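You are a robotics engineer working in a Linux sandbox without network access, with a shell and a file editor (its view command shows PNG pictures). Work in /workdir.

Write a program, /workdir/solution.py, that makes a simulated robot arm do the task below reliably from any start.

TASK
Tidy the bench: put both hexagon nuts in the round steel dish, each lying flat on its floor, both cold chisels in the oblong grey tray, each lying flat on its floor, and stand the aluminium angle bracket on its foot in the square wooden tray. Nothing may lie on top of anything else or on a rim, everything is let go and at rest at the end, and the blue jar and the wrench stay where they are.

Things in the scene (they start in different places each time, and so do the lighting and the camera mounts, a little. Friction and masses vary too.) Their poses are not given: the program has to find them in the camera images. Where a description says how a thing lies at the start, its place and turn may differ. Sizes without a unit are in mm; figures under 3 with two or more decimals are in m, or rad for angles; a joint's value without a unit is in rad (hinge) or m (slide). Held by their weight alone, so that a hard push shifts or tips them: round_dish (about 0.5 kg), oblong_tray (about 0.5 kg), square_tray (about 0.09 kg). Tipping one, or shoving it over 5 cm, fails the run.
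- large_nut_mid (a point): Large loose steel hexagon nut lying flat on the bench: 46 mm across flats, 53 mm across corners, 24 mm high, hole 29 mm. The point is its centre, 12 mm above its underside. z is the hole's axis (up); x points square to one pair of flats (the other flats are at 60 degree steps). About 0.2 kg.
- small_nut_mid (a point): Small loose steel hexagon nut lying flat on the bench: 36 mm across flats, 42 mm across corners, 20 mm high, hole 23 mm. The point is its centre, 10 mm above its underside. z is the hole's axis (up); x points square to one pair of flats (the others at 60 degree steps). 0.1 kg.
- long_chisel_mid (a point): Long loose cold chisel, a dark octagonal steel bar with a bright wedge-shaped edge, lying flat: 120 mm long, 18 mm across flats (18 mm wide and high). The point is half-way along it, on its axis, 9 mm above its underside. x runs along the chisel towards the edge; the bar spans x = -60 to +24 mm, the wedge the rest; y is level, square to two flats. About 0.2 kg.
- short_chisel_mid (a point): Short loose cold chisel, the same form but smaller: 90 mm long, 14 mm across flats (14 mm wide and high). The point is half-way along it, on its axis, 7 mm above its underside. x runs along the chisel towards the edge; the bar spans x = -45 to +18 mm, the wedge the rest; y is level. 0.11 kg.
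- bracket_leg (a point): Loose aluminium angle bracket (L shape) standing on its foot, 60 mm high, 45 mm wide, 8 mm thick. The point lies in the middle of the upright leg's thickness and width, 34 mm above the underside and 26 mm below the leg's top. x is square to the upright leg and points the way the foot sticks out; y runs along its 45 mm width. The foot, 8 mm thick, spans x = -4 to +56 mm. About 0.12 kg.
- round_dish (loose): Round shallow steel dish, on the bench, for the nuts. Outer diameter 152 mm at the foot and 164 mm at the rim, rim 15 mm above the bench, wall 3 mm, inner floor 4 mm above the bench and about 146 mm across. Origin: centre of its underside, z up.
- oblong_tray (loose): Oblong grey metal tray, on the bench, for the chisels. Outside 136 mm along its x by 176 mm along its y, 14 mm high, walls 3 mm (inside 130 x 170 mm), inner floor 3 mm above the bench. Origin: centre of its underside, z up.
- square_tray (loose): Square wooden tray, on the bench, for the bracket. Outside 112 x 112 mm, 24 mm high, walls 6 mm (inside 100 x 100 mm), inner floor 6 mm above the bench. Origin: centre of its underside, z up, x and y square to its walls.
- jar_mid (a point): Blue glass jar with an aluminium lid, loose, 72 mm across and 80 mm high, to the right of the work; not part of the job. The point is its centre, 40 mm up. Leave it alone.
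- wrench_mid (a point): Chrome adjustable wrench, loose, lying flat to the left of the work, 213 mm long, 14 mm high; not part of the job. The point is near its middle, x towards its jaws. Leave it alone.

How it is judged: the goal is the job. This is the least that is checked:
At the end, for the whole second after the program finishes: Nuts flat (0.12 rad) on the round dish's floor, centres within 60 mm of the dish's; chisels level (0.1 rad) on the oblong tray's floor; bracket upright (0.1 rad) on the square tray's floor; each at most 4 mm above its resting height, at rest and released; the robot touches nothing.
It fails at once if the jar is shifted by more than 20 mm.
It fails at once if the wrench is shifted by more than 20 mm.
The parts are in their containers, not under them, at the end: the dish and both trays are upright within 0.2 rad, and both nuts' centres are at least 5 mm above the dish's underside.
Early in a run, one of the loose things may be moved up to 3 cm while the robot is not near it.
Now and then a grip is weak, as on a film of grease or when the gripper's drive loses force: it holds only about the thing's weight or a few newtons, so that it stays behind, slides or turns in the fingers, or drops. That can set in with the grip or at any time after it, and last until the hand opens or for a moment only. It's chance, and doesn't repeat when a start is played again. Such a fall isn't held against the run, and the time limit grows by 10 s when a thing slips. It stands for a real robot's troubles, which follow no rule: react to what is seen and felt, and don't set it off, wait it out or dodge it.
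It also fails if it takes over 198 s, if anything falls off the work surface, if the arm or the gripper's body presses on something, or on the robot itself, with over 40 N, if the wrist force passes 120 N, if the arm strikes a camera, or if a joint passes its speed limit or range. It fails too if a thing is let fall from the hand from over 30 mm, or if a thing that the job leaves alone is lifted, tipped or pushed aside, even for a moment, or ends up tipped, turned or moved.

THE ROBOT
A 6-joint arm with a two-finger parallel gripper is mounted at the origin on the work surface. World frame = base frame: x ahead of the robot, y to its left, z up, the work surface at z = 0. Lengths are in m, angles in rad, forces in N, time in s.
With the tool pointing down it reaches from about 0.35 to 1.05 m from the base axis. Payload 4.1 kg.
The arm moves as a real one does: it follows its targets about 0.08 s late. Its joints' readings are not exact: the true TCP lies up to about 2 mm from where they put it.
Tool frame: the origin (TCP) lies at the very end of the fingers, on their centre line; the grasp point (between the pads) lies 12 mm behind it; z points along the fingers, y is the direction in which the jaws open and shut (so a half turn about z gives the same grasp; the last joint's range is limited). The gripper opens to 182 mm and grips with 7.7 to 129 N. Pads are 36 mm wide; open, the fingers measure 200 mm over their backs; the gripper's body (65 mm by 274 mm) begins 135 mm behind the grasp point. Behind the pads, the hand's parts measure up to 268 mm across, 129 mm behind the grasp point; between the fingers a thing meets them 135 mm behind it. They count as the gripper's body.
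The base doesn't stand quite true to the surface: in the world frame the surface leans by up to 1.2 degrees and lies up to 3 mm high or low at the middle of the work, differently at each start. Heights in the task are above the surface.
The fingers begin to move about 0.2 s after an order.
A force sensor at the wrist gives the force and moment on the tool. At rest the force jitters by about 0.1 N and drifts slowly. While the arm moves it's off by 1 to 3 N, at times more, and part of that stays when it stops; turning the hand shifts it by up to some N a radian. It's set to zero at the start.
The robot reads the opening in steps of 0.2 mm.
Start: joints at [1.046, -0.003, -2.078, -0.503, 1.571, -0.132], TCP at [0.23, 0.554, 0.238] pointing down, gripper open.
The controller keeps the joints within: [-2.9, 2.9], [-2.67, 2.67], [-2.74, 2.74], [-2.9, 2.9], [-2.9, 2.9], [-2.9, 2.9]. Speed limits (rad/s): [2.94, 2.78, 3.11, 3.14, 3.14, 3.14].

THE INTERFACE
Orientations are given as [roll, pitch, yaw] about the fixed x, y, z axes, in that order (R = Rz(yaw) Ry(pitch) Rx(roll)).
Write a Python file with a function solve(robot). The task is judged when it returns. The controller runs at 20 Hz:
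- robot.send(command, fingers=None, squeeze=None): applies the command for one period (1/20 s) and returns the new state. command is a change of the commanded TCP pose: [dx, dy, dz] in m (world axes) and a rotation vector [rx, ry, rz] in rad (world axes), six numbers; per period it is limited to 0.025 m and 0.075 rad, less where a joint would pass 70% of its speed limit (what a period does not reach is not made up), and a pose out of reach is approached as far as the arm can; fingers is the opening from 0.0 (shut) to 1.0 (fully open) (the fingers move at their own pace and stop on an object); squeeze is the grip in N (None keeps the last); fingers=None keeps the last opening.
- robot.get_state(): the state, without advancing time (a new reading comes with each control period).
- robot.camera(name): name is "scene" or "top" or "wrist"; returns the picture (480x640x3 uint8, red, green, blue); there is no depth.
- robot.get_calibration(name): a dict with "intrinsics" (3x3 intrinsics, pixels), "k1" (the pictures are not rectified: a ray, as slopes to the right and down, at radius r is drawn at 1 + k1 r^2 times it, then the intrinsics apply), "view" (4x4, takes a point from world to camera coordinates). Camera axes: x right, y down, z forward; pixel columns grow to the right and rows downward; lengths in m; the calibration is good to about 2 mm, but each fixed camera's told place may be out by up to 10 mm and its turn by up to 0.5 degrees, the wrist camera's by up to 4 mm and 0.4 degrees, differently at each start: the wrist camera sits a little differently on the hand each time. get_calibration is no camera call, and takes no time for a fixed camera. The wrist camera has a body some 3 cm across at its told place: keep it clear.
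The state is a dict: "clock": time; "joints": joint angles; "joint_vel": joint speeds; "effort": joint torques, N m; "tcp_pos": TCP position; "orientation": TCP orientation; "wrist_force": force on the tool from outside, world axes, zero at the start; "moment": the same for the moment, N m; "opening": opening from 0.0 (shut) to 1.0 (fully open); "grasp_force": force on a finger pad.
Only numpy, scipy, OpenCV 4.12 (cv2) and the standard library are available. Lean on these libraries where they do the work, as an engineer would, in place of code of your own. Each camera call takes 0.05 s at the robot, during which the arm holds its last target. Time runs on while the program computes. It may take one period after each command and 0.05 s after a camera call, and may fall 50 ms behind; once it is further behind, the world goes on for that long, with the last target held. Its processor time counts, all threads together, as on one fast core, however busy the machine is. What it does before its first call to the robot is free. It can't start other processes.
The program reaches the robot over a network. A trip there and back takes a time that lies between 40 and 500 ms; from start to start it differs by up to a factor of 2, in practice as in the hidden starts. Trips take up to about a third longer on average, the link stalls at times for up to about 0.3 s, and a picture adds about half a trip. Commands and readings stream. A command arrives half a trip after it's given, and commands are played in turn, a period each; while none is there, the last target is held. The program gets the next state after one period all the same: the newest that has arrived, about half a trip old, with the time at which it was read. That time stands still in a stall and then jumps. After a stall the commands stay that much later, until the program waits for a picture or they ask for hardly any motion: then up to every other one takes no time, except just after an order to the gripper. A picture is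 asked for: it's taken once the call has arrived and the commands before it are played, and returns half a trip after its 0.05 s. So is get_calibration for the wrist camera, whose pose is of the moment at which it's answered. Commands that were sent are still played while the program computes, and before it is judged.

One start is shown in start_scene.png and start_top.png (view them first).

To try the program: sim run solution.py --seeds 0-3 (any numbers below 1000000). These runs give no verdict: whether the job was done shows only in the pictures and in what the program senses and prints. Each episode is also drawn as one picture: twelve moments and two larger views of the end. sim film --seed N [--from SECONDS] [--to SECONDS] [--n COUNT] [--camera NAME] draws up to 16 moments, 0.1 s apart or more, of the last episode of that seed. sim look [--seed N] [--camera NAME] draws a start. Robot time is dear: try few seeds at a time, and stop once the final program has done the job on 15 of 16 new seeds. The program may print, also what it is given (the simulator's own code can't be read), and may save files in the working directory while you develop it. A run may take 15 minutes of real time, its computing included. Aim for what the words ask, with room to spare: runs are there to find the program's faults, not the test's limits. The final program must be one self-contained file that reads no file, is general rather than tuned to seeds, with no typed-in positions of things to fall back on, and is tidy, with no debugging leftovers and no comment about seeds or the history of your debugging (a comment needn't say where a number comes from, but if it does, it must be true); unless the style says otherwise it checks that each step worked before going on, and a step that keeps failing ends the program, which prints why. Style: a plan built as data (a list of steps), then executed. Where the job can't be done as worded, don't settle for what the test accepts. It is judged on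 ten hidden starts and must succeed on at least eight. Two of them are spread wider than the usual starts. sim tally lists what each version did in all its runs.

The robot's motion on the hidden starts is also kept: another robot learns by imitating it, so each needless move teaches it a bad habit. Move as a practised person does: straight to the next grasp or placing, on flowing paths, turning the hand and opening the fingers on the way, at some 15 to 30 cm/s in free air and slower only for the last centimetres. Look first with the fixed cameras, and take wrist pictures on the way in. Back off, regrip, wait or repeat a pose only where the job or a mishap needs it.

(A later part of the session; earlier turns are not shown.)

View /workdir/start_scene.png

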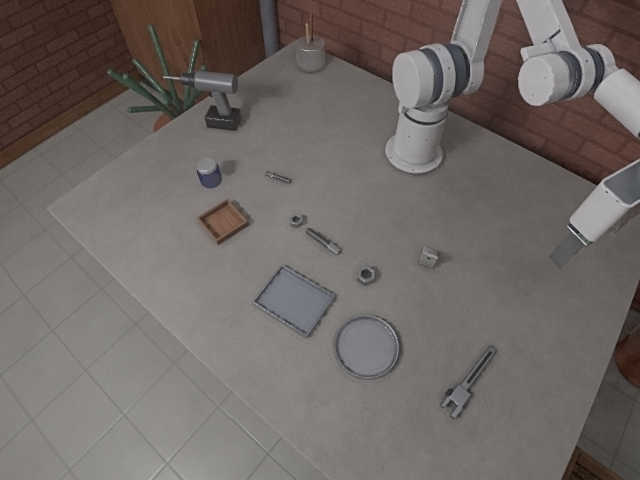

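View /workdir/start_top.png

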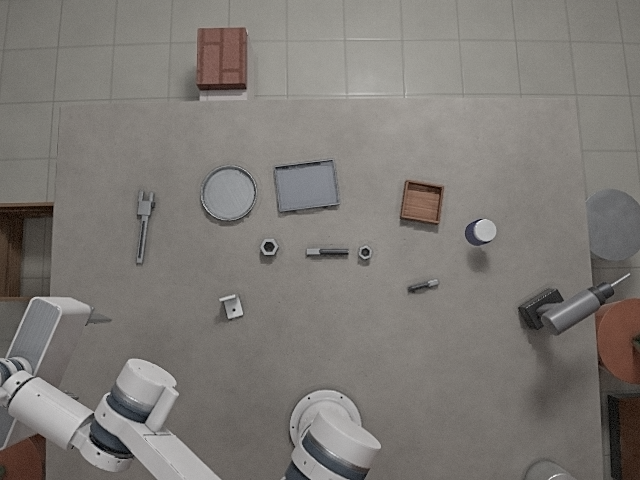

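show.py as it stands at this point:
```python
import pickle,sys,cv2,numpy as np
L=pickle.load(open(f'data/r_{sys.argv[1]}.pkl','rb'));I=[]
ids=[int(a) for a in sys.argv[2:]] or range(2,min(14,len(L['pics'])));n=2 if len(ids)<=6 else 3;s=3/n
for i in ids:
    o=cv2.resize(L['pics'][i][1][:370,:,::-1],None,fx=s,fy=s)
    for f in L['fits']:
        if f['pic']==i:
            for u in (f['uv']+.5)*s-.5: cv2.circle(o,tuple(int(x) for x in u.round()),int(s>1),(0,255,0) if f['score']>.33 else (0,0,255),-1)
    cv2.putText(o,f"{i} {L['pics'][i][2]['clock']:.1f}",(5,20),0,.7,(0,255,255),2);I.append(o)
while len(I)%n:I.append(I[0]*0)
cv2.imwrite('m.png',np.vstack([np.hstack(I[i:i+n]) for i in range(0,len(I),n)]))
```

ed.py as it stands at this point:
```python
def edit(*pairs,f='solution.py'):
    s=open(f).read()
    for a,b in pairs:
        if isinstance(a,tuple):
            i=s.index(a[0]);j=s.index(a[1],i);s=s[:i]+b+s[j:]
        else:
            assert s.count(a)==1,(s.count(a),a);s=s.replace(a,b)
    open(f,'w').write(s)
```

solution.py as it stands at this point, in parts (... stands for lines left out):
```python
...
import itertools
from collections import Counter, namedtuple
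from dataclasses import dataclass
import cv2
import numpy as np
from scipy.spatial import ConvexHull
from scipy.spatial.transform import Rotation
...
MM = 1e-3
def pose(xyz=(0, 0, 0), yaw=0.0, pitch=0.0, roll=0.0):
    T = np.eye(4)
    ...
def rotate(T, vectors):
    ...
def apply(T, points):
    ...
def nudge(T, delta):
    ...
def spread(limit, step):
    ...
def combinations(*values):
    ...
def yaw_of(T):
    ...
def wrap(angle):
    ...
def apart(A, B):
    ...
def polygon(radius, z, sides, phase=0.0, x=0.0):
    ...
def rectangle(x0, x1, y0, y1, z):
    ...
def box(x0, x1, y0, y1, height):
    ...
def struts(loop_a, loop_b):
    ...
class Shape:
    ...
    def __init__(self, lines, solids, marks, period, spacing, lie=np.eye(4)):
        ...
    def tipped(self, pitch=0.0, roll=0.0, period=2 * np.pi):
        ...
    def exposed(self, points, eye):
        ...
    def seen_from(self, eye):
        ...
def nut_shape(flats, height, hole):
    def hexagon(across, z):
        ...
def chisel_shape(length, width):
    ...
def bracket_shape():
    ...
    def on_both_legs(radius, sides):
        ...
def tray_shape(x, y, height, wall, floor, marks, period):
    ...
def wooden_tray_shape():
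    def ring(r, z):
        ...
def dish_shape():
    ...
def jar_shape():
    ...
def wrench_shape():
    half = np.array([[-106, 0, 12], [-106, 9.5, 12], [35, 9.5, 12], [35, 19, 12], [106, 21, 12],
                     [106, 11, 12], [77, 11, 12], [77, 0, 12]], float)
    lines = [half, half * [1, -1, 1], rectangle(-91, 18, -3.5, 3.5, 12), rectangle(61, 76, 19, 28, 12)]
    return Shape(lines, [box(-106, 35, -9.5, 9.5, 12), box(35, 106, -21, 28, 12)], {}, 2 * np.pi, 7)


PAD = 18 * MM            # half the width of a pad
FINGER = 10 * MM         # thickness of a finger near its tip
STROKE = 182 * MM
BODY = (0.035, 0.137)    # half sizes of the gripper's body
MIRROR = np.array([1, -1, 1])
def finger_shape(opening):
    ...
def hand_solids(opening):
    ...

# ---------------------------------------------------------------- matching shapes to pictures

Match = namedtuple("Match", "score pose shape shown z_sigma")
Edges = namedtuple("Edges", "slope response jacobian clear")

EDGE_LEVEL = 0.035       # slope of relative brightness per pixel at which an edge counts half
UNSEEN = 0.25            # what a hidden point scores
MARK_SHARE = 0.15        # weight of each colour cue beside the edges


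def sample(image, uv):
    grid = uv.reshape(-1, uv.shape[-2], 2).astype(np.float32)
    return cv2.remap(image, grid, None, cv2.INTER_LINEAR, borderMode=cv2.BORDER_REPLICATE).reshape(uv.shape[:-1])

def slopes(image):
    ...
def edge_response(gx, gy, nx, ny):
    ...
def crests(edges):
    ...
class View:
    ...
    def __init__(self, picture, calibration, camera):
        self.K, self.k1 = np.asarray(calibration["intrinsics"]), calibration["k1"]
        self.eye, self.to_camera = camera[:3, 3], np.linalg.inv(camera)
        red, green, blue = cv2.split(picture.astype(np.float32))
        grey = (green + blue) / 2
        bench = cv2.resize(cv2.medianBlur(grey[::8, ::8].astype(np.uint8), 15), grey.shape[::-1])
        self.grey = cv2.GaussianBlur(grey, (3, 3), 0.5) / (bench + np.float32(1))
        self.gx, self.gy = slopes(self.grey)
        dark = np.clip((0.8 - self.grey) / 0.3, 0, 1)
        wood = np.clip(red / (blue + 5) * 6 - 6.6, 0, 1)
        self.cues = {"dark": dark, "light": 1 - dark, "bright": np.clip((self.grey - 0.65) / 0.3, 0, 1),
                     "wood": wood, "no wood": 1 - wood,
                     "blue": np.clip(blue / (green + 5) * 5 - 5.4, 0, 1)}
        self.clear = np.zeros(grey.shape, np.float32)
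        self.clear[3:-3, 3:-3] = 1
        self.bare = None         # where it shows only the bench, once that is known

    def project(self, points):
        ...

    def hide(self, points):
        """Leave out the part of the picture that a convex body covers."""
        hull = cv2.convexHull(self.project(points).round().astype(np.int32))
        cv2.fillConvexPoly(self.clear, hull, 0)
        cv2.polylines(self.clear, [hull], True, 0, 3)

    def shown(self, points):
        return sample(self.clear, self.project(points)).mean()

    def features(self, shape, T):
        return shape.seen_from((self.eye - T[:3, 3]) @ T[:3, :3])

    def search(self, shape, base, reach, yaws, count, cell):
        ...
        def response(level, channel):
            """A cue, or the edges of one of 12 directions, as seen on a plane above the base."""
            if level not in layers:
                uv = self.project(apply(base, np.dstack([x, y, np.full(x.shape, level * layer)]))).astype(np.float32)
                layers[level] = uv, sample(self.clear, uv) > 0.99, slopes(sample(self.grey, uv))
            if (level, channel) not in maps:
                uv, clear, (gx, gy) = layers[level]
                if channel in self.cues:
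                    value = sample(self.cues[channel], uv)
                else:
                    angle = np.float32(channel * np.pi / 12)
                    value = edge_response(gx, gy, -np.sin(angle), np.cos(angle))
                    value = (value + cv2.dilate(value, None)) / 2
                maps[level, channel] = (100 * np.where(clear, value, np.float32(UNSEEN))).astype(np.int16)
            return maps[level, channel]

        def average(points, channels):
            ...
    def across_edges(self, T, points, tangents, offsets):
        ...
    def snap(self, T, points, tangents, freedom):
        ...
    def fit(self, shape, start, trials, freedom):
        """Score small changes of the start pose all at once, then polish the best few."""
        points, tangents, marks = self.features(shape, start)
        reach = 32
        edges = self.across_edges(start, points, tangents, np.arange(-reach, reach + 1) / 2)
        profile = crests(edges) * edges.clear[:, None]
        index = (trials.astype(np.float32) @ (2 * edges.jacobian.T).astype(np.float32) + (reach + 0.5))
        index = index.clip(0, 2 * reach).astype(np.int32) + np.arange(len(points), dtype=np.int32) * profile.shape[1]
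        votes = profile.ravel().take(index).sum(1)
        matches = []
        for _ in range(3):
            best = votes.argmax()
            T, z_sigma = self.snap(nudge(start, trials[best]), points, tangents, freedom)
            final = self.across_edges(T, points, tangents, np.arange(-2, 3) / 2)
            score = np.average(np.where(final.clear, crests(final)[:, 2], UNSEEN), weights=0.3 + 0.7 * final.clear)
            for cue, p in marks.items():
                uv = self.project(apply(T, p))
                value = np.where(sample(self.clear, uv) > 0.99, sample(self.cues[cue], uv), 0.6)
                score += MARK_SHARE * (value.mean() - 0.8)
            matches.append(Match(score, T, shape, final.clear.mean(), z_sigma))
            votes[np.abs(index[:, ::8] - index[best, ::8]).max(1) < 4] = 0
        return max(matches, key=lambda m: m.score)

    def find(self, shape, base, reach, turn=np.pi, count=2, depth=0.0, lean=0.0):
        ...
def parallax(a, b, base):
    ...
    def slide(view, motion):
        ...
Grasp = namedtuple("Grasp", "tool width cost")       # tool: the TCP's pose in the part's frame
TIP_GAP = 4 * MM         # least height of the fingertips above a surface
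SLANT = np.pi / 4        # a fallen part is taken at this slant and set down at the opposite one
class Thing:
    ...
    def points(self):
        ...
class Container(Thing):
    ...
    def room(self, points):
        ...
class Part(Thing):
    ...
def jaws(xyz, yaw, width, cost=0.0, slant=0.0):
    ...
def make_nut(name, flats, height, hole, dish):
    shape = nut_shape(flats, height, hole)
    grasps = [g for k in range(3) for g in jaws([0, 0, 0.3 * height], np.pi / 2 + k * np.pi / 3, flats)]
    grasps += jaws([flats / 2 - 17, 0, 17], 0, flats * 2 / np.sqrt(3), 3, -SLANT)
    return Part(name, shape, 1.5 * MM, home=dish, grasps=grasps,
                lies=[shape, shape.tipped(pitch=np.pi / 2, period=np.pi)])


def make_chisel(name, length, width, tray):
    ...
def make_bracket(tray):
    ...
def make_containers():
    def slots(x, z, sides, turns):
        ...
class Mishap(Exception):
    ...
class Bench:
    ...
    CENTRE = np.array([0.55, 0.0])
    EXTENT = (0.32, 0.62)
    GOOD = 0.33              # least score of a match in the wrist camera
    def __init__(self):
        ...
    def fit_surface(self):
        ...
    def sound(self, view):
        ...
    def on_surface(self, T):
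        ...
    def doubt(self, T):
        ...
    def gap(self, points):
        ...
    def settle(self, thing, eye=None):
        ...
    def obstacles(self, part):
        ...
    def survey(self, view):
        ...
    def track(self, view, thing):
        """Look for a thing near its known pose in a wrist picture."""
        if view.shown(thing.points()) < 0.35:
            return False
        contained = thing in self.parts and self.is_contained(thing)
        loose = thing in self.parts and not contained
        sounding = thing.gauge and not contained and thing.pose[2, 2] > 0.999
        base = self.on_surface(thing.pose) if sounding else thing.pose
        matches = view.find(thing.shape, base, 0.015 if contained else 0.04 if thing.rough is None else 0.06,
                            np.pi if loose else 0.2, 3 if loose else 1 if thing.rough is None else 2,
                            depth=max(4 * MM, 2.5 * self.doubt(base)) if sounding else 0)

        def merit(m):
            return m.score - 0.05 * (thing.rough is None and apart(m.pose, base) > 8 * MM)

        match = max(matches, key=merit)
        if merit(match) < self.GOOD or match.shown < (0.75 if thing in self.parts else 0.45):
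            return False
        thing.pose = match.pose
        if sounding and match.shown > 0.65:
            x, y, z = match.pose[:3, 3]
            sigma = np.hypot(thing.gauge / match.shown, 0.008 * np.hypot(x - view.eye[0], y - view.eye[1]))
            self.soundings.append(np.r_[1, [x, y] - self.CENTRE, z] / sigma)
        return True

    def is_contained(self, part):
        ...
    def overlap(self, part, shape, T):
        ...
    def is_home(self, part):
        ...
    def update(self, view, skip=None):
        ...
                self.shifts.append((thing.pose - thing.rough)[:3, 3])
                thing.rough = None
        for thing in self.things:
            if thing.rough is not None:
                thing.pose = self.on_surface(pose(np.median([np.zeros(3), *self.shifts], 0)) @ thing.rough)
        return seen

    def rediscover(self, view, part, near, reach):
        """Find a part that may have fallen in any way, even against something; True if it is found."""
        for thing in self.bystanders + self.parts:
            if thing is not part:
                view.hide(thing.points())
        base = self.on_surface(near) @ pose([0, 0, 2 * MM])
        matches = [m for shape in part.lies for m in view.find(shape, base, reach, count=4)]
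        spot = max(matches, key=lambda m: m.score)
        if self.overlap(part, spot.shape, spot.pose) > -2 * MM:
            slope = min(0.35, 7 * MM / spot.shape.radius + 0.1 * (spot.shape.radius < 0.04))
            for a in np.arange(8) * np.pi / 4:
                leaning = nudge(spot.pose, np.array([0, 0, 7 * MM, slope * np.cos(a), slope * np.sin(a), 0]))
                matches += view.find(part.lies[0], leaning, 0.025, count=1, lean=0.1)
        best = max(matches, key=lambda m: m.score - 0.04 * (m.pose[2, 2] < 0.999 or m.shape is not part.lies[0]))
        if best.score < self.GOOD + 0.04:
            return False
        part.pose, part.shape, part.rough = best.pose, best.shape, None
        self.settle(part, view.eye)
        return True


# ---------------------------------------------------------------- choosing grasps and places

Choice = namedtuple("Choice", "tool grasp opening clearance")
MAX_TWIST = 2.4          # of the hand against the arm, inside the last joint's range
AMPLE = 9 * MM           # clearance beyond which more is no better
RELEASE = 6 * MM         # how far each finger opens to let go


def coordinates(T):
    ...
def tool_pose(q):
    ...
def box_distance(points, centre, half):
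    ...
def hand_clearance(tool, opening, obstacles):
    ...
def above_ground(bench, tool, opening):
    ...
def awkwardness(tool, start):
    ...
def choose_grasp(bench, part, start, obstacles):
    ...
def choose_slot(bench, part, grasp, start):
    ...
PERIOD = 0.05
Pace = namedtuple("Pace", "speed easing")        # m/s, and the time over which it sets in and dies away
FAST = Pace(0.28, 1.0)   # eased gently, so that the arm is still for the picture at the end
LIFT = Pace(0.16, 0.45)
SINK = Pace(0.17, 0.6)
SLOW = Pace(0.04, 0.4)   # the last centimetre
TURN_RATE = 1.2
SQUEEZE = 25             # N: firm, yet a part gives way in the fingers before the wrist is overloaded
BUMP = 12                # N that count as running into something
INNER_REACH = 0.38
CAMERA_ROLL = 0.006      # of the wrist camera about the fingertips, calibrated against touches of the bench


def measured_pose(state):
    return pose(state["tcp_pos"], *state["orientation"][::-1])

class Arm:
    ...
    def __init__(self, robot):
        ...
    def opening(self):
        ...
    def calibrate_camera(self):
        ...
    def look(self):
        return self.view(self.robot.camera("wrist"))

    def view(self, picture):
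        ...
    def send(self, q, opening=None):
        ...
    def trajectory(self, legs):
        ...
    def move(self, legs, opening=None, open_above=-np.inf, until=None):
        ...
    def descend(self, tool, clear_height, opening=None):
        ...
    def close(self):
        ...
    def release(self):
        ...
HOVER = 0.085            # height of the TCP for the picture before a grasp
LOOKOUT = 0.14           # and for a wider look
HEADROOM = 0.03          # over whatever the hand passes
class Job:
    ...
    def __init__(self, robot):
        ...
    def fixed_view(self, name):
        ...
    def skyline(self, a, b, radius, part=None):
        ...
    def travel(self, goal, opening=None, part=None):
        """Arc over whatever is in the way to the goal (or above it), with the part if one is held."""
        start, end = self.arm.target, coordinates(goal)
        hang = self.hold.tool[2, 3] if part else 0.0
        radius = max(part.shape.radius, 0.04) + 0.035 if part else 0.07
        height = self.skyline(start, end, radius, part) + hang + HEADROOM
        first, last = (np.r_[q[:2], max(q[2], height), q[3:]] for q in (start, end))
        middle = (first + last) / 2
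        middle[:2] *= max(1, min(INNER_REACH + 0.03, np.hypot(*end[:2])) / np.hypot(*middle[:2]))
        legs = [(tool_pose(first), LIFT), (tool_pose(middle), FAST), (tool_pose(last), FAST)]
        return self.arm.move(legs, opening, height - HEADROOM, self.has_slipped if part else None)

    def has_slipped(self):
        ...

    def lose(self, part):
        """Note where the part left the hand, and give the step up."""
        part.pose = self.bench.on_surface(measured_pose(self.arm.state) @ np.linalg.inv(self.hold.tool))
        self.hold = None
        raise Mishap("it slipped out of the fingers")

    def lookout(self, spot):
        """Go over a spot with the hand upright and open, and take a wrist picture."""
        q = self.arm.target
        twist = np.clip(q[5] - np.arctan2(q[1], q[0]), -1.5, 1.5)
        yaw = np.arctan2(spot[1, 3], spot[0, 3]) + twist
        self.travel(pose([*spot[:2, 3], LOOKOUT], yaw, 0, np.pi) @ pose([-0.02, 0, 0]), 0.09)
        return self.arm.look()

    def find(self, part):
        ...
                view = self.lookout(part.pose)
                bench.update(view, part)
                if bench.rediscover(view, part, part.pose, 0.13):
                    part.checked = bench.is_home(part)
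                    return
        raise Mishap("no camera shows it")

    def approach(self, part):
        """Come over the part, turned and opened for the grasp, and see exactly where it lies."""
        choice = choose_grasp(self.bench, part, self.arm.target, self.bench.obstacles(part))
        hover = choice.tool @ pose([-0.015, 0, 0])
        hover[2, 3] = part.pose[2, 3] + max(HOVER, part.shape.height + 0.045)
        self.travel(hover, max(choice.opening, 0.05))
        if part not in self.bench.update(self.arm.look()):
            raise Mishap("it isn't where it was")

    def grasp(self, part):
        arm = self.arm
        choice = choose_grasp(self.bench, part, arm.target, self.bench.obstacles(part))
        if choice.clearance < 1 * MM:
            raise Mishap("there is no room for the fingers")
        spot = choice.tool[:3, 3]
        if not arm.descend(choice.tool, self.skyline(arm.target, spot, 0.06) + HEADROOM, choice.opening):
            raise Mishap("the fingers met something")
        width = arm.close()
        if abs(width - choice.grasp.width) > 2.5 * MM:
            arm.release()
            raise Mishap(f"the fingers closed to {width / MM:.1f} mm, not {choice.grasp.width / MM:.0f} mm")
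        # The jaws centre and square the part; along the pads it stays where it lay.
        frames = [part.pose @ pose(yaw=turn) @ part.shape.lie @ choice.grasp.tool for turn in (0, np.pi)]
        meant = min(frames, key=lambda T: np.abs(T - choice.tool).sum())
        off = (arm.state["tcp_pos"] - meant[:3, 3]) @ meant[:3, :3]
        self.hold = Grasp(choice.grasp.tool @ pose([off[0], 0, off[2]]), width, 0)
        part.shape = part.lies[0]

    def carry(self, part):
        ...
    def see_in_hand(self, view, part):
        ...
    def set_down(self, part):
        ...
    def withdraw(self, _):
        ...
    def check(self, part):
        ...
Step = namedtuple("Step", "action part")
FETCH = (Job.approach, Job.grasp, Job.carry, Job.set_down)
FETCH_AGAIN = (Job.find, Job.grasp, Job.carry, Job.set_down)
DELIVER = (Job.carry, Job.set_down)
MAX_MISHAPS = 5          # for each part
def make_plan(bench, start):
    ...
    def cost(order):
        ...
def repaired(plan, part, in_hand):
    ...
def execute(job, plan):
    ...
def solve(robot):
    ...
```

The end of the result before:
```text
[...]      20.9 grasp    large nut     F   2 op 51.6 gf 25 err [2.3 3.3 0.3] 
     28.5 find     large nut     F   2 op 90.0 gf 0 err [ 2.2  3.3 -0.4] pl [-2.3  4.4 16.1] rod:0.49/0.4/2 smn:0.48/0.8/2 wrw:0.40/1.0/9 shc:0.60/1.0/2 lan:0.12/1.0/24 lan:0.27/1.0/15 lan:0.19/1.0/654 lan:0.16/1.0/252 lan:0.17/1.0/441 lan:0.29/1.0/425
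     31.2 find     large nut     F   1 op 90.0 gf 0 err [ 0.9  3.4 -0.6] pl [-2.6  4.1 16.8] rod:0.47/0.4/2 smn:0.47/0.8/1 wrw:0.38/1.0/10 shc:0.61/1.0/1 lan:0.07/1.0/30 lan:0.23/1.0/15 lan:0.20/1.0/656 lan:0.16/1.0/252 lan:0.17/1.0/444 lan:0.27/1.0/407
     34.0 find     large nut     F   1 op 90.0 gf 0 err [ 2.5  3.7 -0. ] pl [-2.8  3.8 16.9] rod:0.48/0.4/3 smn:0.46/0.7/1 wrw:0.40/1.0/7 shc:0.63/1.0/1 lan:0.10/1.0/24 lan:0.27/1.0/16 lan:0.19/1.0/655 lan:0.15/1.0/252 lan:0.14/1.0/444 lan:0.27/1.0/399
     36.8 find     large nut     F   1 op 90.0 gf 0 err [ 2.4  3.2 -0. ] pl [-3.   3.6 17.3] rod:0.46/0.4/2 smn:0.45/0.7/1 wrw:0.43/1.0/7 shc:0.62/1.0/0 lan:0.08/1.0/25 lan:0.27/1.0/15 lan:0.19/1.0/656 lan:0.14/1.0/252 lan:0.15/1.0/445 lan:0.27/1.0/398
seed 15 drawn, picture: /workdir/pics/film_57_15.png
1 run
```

```bash
cd /workdir; python3 show.py 1283812 3 4 5 6; cp m.png m2.png; python3 show.py 1281386 3 4 6 8 10 12
```

View /workdir/m.png

View /workdir/m2.png

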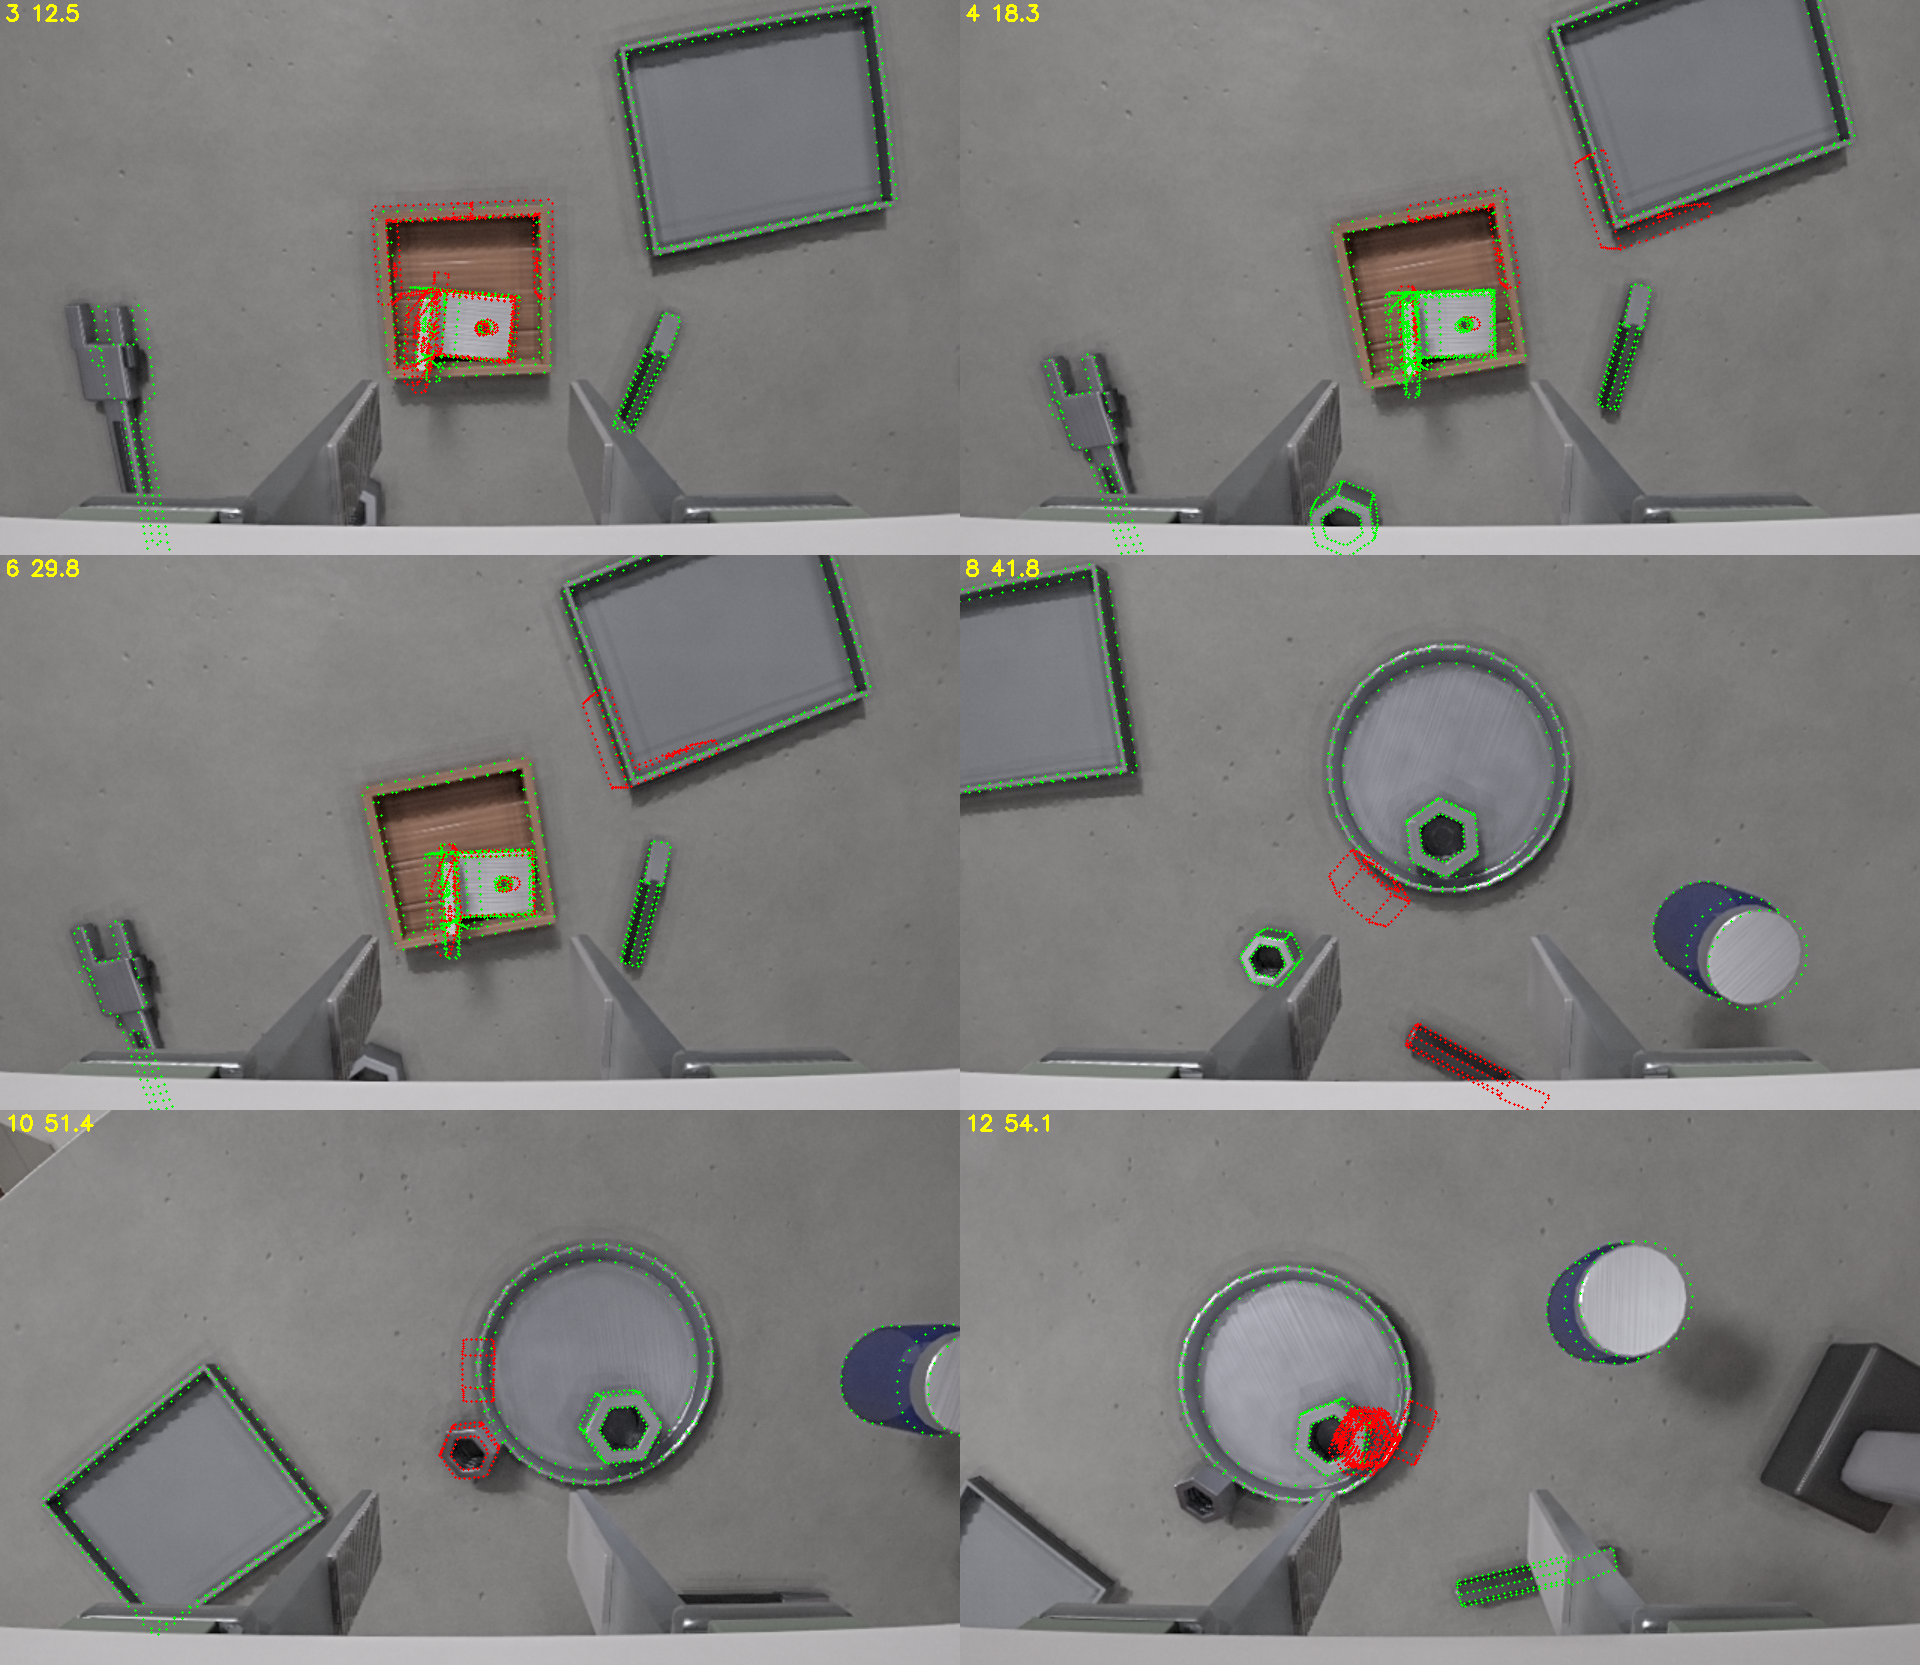

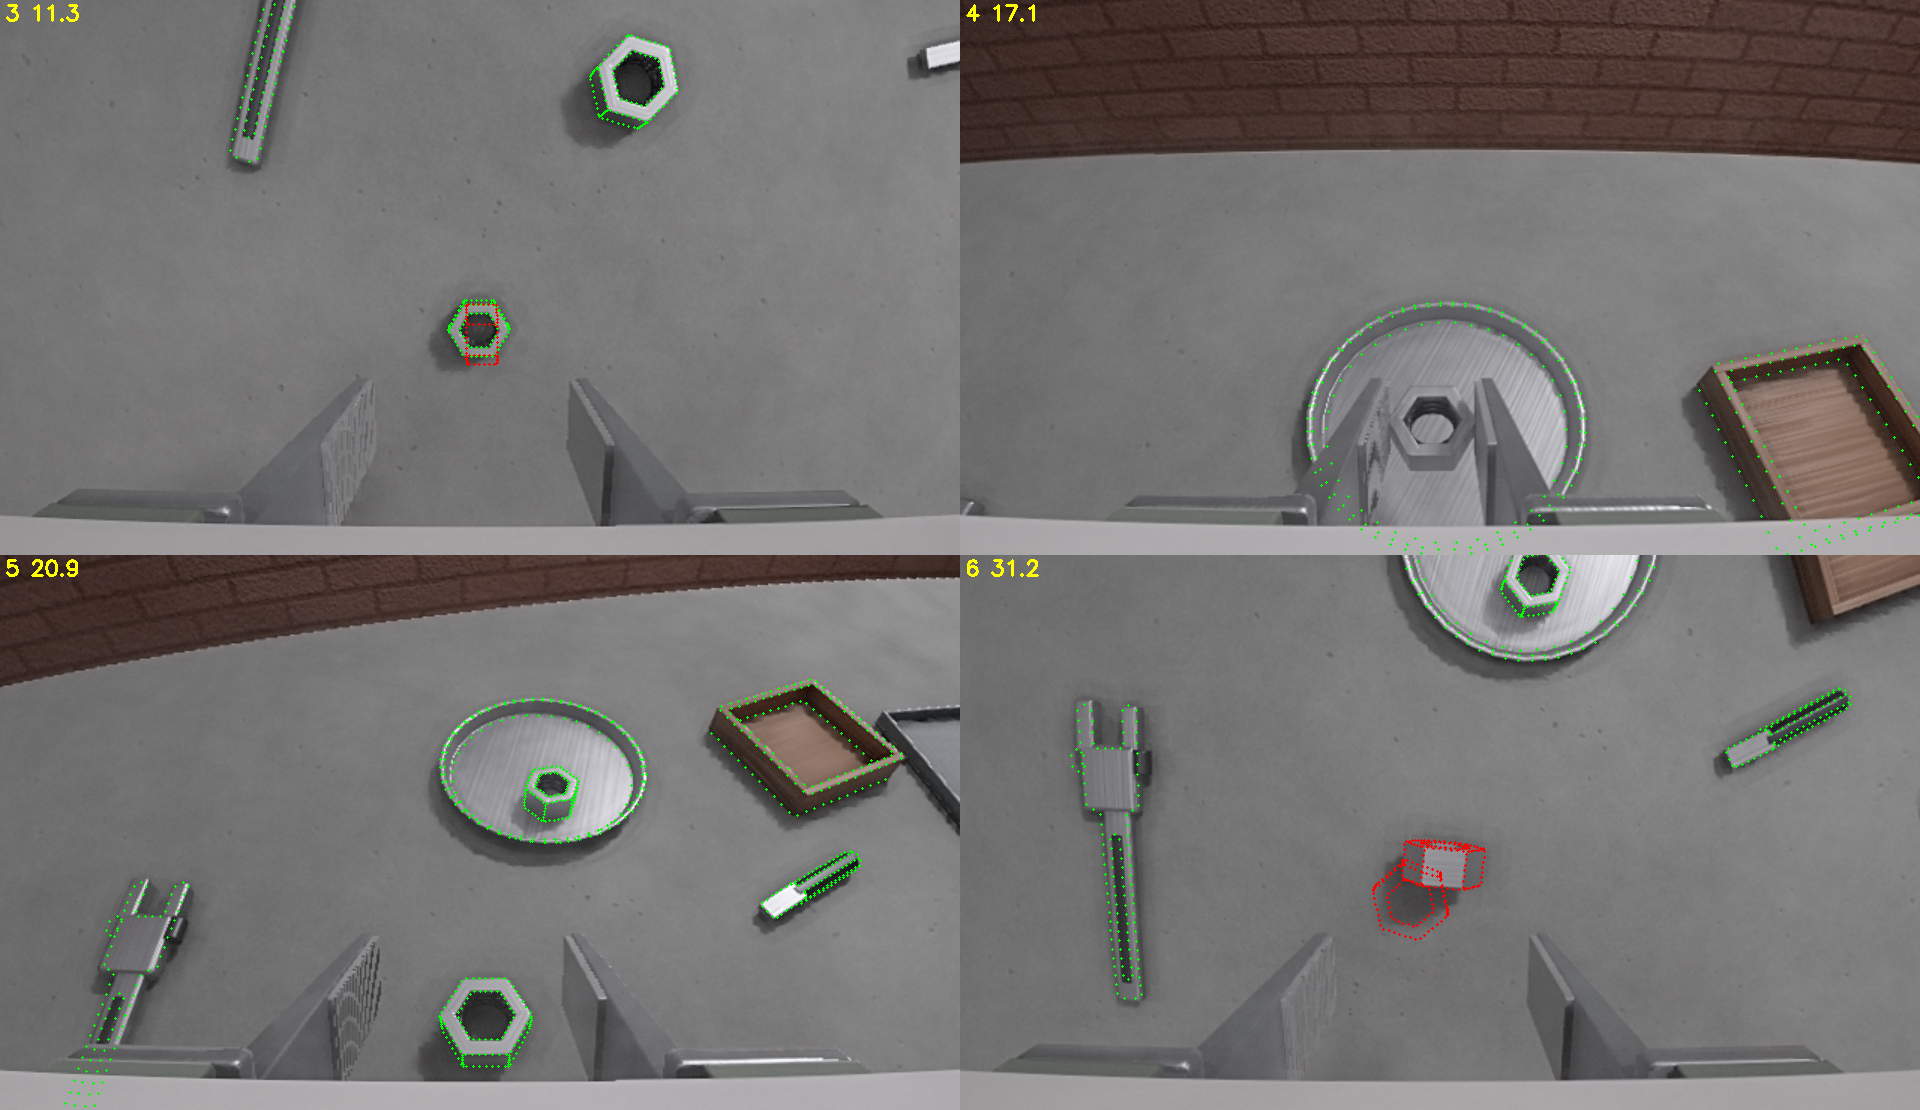

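```bash
cd /workdir; python3 - <<'E'
from ed import edit
edit((("    half = np.array([[-106","PAD = "),'''    handle = np.array([[35, 9, 10], [-106, 9, 10], [-106, -9, 10], [35, -9, 10]], float)
    head = [rectangle(35, 77, -18, 18, 14), rectangle(77, 107, 10, 21, 12), rectangle(77, 104, -21, -11, 12)]
    lines = [handle, *head, rectangle(-91, 18, -3.5, 3.5, 10), rectangle(61, 76, -27, -18, 10)]
    return Shape(lines, [], {}, 2 * np.pi, 7)


'''),
("3 if loose else 1 if thing.rough is None else 2,","1 if contained else 3 if loose else 2,"),
("flats * 2 / np.sqrt(3), 3, -SLANT)","1.11 * flats, 3, -SLANT)       # over the bevelled corners"),
("if abs(width - choice.grasp.width) > 2.5 * MM:","if not -2.5 * MM < width - choice.grasp.width < 4.5 * MM:"),
("pose([off[0], 0, off[2]]), width, 0)","pose([off[0], 0, off[2]]), min(width, choice.grasp.width), 0)"),
("UNSEEN = 0.25            # what a hidden point scores\n",""),
("np.float32(UNSEEN)","np.float32(self.unseen)"),("[:, 2], UNSEEN), weights","[:, 2], self.unseen),\n                               weights"),
("        self.bare = None ","        self.unseen = 0.25       # what a hidden point scores\n        self.bare = None "),
('''    def shown(self''','''    def hide_edges(self, shape, T):
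        """Leave out a narrow band along each of a shape's edges."""
        points, tangents, _ = self.features(shape, T)
        ends = points[:, None] + tangents[:, None] * [[-0.5], [0.5]] * shape.spacing * MM
        cv2.polylines(self.clear, self.project(apply(T, ends)).round().astype(np.int32), False, 0, 4)

    def shown(self'''),
(("    def rediscover","\n\n# ---------------------------------------------------------------- choosing"),'''    def rediscover(self, view, part, near, reach, fallen):
        """Search for a part among the edges that nothing else explains; True if it is found.

        If it has just fallen there, it may lie in any way, or lean on something.
        """
        view.unseen = 0.1
        for thing in self.things:
            if thing in self.containers:
                view.hide_edges(thing.shape, thing.pose)
            elif thing is not part and view.shown(thing.points()) > 0:
                view.hide(thing.points())
        if len(self.clutter) and view.shown(self.clutter) > 0:
            for spot in self.clutter:
                view.hide(spot + box(-0.015, 0.015, -0.015, 0.015, 0.03))

        def resting(m):
            points = apply(m.pose, m.shape.points)
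            ray = view.eye - points.mean(0)
            return pose(-self.gap(points) * ray / ray[2]) @ m.pose

        spots = [view.find(shape, self.on_surface(near) @ pose([0, 0, 3 * MM]), reach, count=4)[0]
                 for shape in (part.lies if fallen else part.lies[:1])]
        matches = [view.find(m.shape, resting(m), 5 * MM, 0.05, 1, depth=3 * MM)[0] for m in spots]
        best = max(matches, key=lambda m: m.score)
        if fallen and self.overlap(part, best.shape, best.pose) > (-12 * MM if best.score < 0.4 else 1.5 * MM):
            for rise, a in itertools.product((5 * MM, 10 * MM), np.arange(8) * np.pi / 4):
                slope = rise / part.lies[0].radius
                leaning = nudge(best.pose, np.array([0, 0, rise, slope * np.cos(a), slope * np.sin(a), 0]))
                m = view.find(part.lies[0], leaning, 0.02, 0.3 if best.shape is part.lies[0] else np.pi, 1, lean=0.1)[0]
                if m.pose[2, 2] < np.cos(0.07) and self.overlap(part, m.shape, resting(m)) > 0:
                    matches.append(m._replace(score=m.score - 0.02))
            best = max(matches, key=lambda m: m.score)
        if best.score < (0.21 if fallen else self.GOOD):
            return False
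        part.pose, part.shape, part.rough = resting(best), best.shape, None
        return True
'''),
(("    def lookout(self","    def approach("),'''    def look_for(self, part, back, fallen):
        """Search for the part from above where it should be, with the hand upright, open and drawn back."""
        q, (x, y) = self.arm.target, part.pose[:2, 3]
        twist = np.clip(q[5] - np.arctan2(q[1], q[0]), -1.8, 1.8)
        self.travel(pose([x, y, LOOKOUT], np.arctan2(y, x) + twist, 0, np.pi) @ pose([-back, 0, 0]), 0.08)
        view = self.arm.look()
        self.bench.update(view, part)
        return self.bench.rediscover(view, part, part.pose, 0.1 + back, fallen)

    def find(self, part):
        """After a mishap: look where the part was last; failing that, where the fixed cameras show it."""
        bench, last = self.bench, part.pose
        for other in bench.parts:
            other.checked = other.checked and apart(other.pose, last) > 0.12
        found = self.look_for(part, 0.02, part.rough is None) or self.look_for(part, 0.09, part.rough is None)
        for camera in ("scene", "top"):
            if not found and bench.rediscover(self.fixed_view(camera), part, pose([*bench.CENTRE, 0]),
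                                              (0.25, 0.48), False):
                found = self.look_for(part, 0.02, False)
        if not found:
            part.pose = last
            raise Mishap("no camera shows it")
        part.checked = bench.is_home(part)

'''),
('''        return self.view(self.robot.camera("wrist"))
''','''        view = self.view(self.robot.camera("wrist"))
        self.resynchronise()
        return view

    def resynchronise(self):
        """If the arm rests off its target, the controller has cut a command short: start from where it is."""
        for _ in range(12):
            actual = coordinates(measured_pose(self.state))
            error = actual - self.target
            if np.linalg.norm(error[:3]) < 3.5 * MM and error[2] > -1.5 * MM and np.abs(error[3:]).max() < 0.03:
                return
            self.send(self.target)
        self.target = actual
'''),
('''        first, last = (np.r_''','''        end[:2] *= max(1, INNER_REACH / np.hypot(*end[:2]))
        first, last = (np.r_'''),
("INNER_REACH = 0.38","INNER_REACH = 0.36"),("INNER_REACH + 0.03","INNER_REACH + 0.05"),
)
edit(("{fs}\" if","{fs[:150]}\" if"),f='hook.py')
E
cat > mk.sh <<'E'
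cat solution.py hook.py stage.py > $1; echo "MODES=$3" >> $1; sim run $1 --seeds $2 | cut -c1-260 | grep -v -e ' approach ' 
E
sh mk.sh stage_a.py 10 "{'large nut':('rim',-75,0,17,0),'small nut':('rim',0,88,17,0),'bracket':('rim',-48,0,26,0),'long chisel':('rim',-25,45,16,0),'short chisel':('rim',-20,10,23,.5)}"
sh mk.sh stage_b.py 15 "{'large nut':('tip',1),'small nut':('tip',1),'bracket':('tip',1),'long chisel':('long',)}"
```

```text
seed 10: ran (90.24 s, 6.05 s of it while the program computed)
  peaks (forces smoothed over 0.04 s; joint_speed as a share of its limit): {'wrist_N': 13.47, 'joint_speed': 0.46}
  printed:
    carry failed for the bracket: it slipped out of the fingers
    carry failed for the large nut: it slipped out of the fingers
    carry failed for the small nut: it slipped out of the fingers
    carry failed for the long chisel: it slipped out of the fingers
    carry failed for the short chisel: it slipped out of the fingers
    check failed for the long chisel: it can't be seen in the oblong tray
    Done: every part was seen in its container.
    key 1281386
      5.3 grasp    bracket       F   1 op 8.0 gf 25 err [ 0.7 -0.5  0.5] 
     11.1 find     bracket       F   3 op 79.9 gf 0 err [0.3 0.6 0.7] pl [  0.1 -10.4   7.5] obt:0.64/0.9/5 sqt:0.58/1.0/17 wrw:0.38/0.7/4 shc:0.59/1.0/1 brb:0.26/1.0/40 brb:0.34/0.9/56 brb:0.36/0.9/56 brb:0.24/1.0/40 brb:0.26/1.0/0 brb:0.34/0
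     12.8 grasp    bracket       F   3 op 8.0 gf 25 err [0.5 0.6 1.4] 
     17.1 carry    bracket       F  14 op 8.0 gf 25 err [0.6 0.1 1.6] pl [ -0.1 -10.1   7.8] obt:0.55/1.0/2
     21.4 set_down bracket       F   2 op 12.0 gf 0 err [0.2 0.5 0.6] 
     25.9 grasp    large nut     F   6 op 45.8 gf 25 err [0.6 0.7 1.3] 
     33.4 find     large nut     F   2 op 79.9 gf 0 err [-0.3  0.8 -0.1] pl [  0.2 -11.    8.3] rod:0.54/1.0/7 obt:0.58/0.6/1 jaj:0.34/1.0/10 smn:0.69/1.0/6 loc:0.33/0.6/8 lan:0.30/1.0/33 lan:0.15/1.0/46 lan:0.30/1.0/1 lan:0.19/1.0/3 lan:0.29/1.0
     35.1 grasp    large nut     F   6 op 46.2 gf 25 err [ 1.3 -0.4  1.7] 
     38.0 carry    large nut     F   8 op 46.2 gf 25 err [-0.4  0.7  0.4] pl [  0.2 -11.5   8.6] rod:0.41/0.8/1 obt:0.54/0.3/1
     40.1 set_down large nut     F   3 op 54.1 gf 0 err [0.2 0.5 0.3] 
     43.7 grasp    small nut     F   2 op 35.7 gf 25 err [0.7 0.7 1.2] 
     49.3 find     small nut     F   2 op 79.9 gf 0 err [-0.1  1.5 -0.5] pl [  0.5 -13.    8.1] rod:0.50/0.9/1 obt:0.62/1.0/1 lan:0.49/0.8/1 jaj:0.37/0.6/1 shc:0.47/1.0/0 smn:0.29/0.8/9 smn:0.18/1.0/12 smn:0.29/0.8/1 smn:0.18/1.0/0 smn:0.30/1.0/6
     51.0 grasp    small nut     F   3 op 35.5 gf 25 err [0.3 0.4 1. ] 
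     54.2 carry    small nut     F   4 op 35.5 gf 25 err [0.2 0.7 0.8] pl [  0.4 -13.6   8.5] rod:0.40/0.6/1 obt:0.56/0.5/3 lan:0.38/0.3/0
     56.6 set_down small nut     F   2 op 38.4 gf 0 err [0.2 0.1 0.6] 
     60.6 grasp    long chisel   F   2 op 17.7 gf 25 err [0.3 0.3 1.1] 
     67.3 find     long chisel   F   2 op 79.9 gf 0 err [-0.2  0.9  0.1] pl [  0.2 -14.5   7.9] obt:0.50/0.8/4 sqt:0.55/0.7/3 brb:0.42/0.8/3 shc:0.61/1.0/1 loc:0.39/1.0/1 loc:0.42/1.0/3 loc:0.43/0.9/0 loc:0.43/0.9/0 loc:0.39/0.9/4 loc:0.41/0.9/1 
     69.1 grasp    long chisel   F   2 op 17.9 gf 25 err [0.4 0.3 1. ] 
     72.0 carry    long chisel   F   5 op 17.9 gf 25 err [0.2 0.7 0.8] pl [  0.3 -14.6   7.8] obt:0.50/0.6/2 sqt:0.50/0.4/2 shc:0.60/1.0/1
     73.6 set_down long chisel   F   3 op 20.7 gf 0 err [ 0.3 -1.1  0.4] 
     78.5 grasp    short chisel  F   3 op 13.6 gf 25 err [-0.6  0.3  0.4] 
     84.3 find     short chisel  F   1 op 79.9 gf 0 err [-0.1  0.6  0.2] pl [  0.3 -13.6   7.7] rod:0.42/0.4/4 obt:0.57/1.0/1 loc:0.55/1.0/1 shc:0.66/1.0/33 shc:0.66/1.0/0
     86.1 withdraw               F   0 op 79.9 gf 0 err [-0.1  0.6  0.2] 
     86.1 check    long chisel   F   0 op 79.9 gf 0 err [-0.1  0.6  0.2] pl [  0.3 -13.6   7.7] obt:0.32/1.0/13 loc:0.09/1.0/17 obt:0.16/1.0/26 loc:-0.02/1.0/17
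     86.1 find     long chisel   F   1 op 79.9 gf 0 err [-0.5  0.6  0.3] pl [  0.3 -13.4   8. ] rod:0.43/0.3/3 obt:0.56/0.9/1 shc:0.65/1.0/1 loc:0.57/1.0/1 loc:0.57/1.0/0
     88.6 withdraw               F   0 op 79.9 gf 0 err [-0.5  0.6  0.3] 
seed 10 drawn, picture: /workdir/pics/film_58_10.png
1 run
seed 15: ran (46.41 s, 2.1 s of it while the program computed)
  peaks (forces smoothed over 0.04 s; joint_speed as a share of its limit): {'wrist_N': 6.17, 'joint_speed': 0.42}
  printed:
    carry failed for the small nut: it slipped out of the fingers
    grasp failed for the small nut: the fingers closed to 20.0 mm, not 40 mm
    grasp failed for the small nut: the fingers closed to 34.7 mm, not 40 mm
    grasp failed for the small nut: the fingers closed to 20.0 mm, not 40 mm
    grasp failed for the small nut: the fingers closed to 34.5 mm, not 40 mm
    Stopped: the small nut keeps failing.
    key 1283812
      5.7 grasp    small nut     F   5 op 38.2 gf 25 err [0.5 0.5 1.5] 
     13.6 find     small nut     F   2 op 79.9 gf 0 err [0.4 0.4 0.7] pl [-2.1  5.  16. ] wrw:0.46/0.4/3 lan:0.63/1.0/1 smn:0.10/1.0/28 smn:0.24/1.0/22 smn:0.12/1.0/1 smn:0.36/1.0/0
     16.3 grasp    small nut     F   2 op 24.1 gf 0 err [0.3 0.6 1. ] 
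     21.2 find     small nut     F   2 op 79.9 gf 0 err [0.2 0.4 0.5] pl [-2.3  4.  15.4] wrw:0.47/1.0/5 lan:0.67/1.0/2 smn:0.13/1.0/28 smn:0.38/1.0/2 smn:0.12/1.0/0 smn:0.48/1.0/1
     24.0 grasp    small nut     F   5 op 36.4 gf 0 err [0.4 0.4 0.8] 
     29.0 find     small nut     F   2 op 79.9 gf 0 err [0.3 0.4 0.6] pl [-2.5  3.7 16. ] wrw:0.50/0.6/6 lan:0.64/1.0/1 smn:0.10/1.0/12 smn:0.35/1.0/8 smn:0.09/1.0/1 smn:0.36/1.0/1
     31.7 grasp    small nut     F   4 op 21.8 gf 0 err [0.4 0.5 0.9] 
     37.0 find     small nut     F   2 op 79.9 gf 0 err [0.2 0.4 0.5] pl [-2.5  3.5 15.7] wrw:0.48/1.0/6 lan:0.68/1.0/1 smn:0.10/1.0/9 smn:0.44/1.0/2 smn:0.09/1.0/4 smn:0.45/1.0/1
     39.7 grasp    small nut     F   3 op 38.6 gf 0 err [0.4 0.4 0.9] 
seed 15 drawn, picture: /workdir/pics/film_59_15.png
1 run
```

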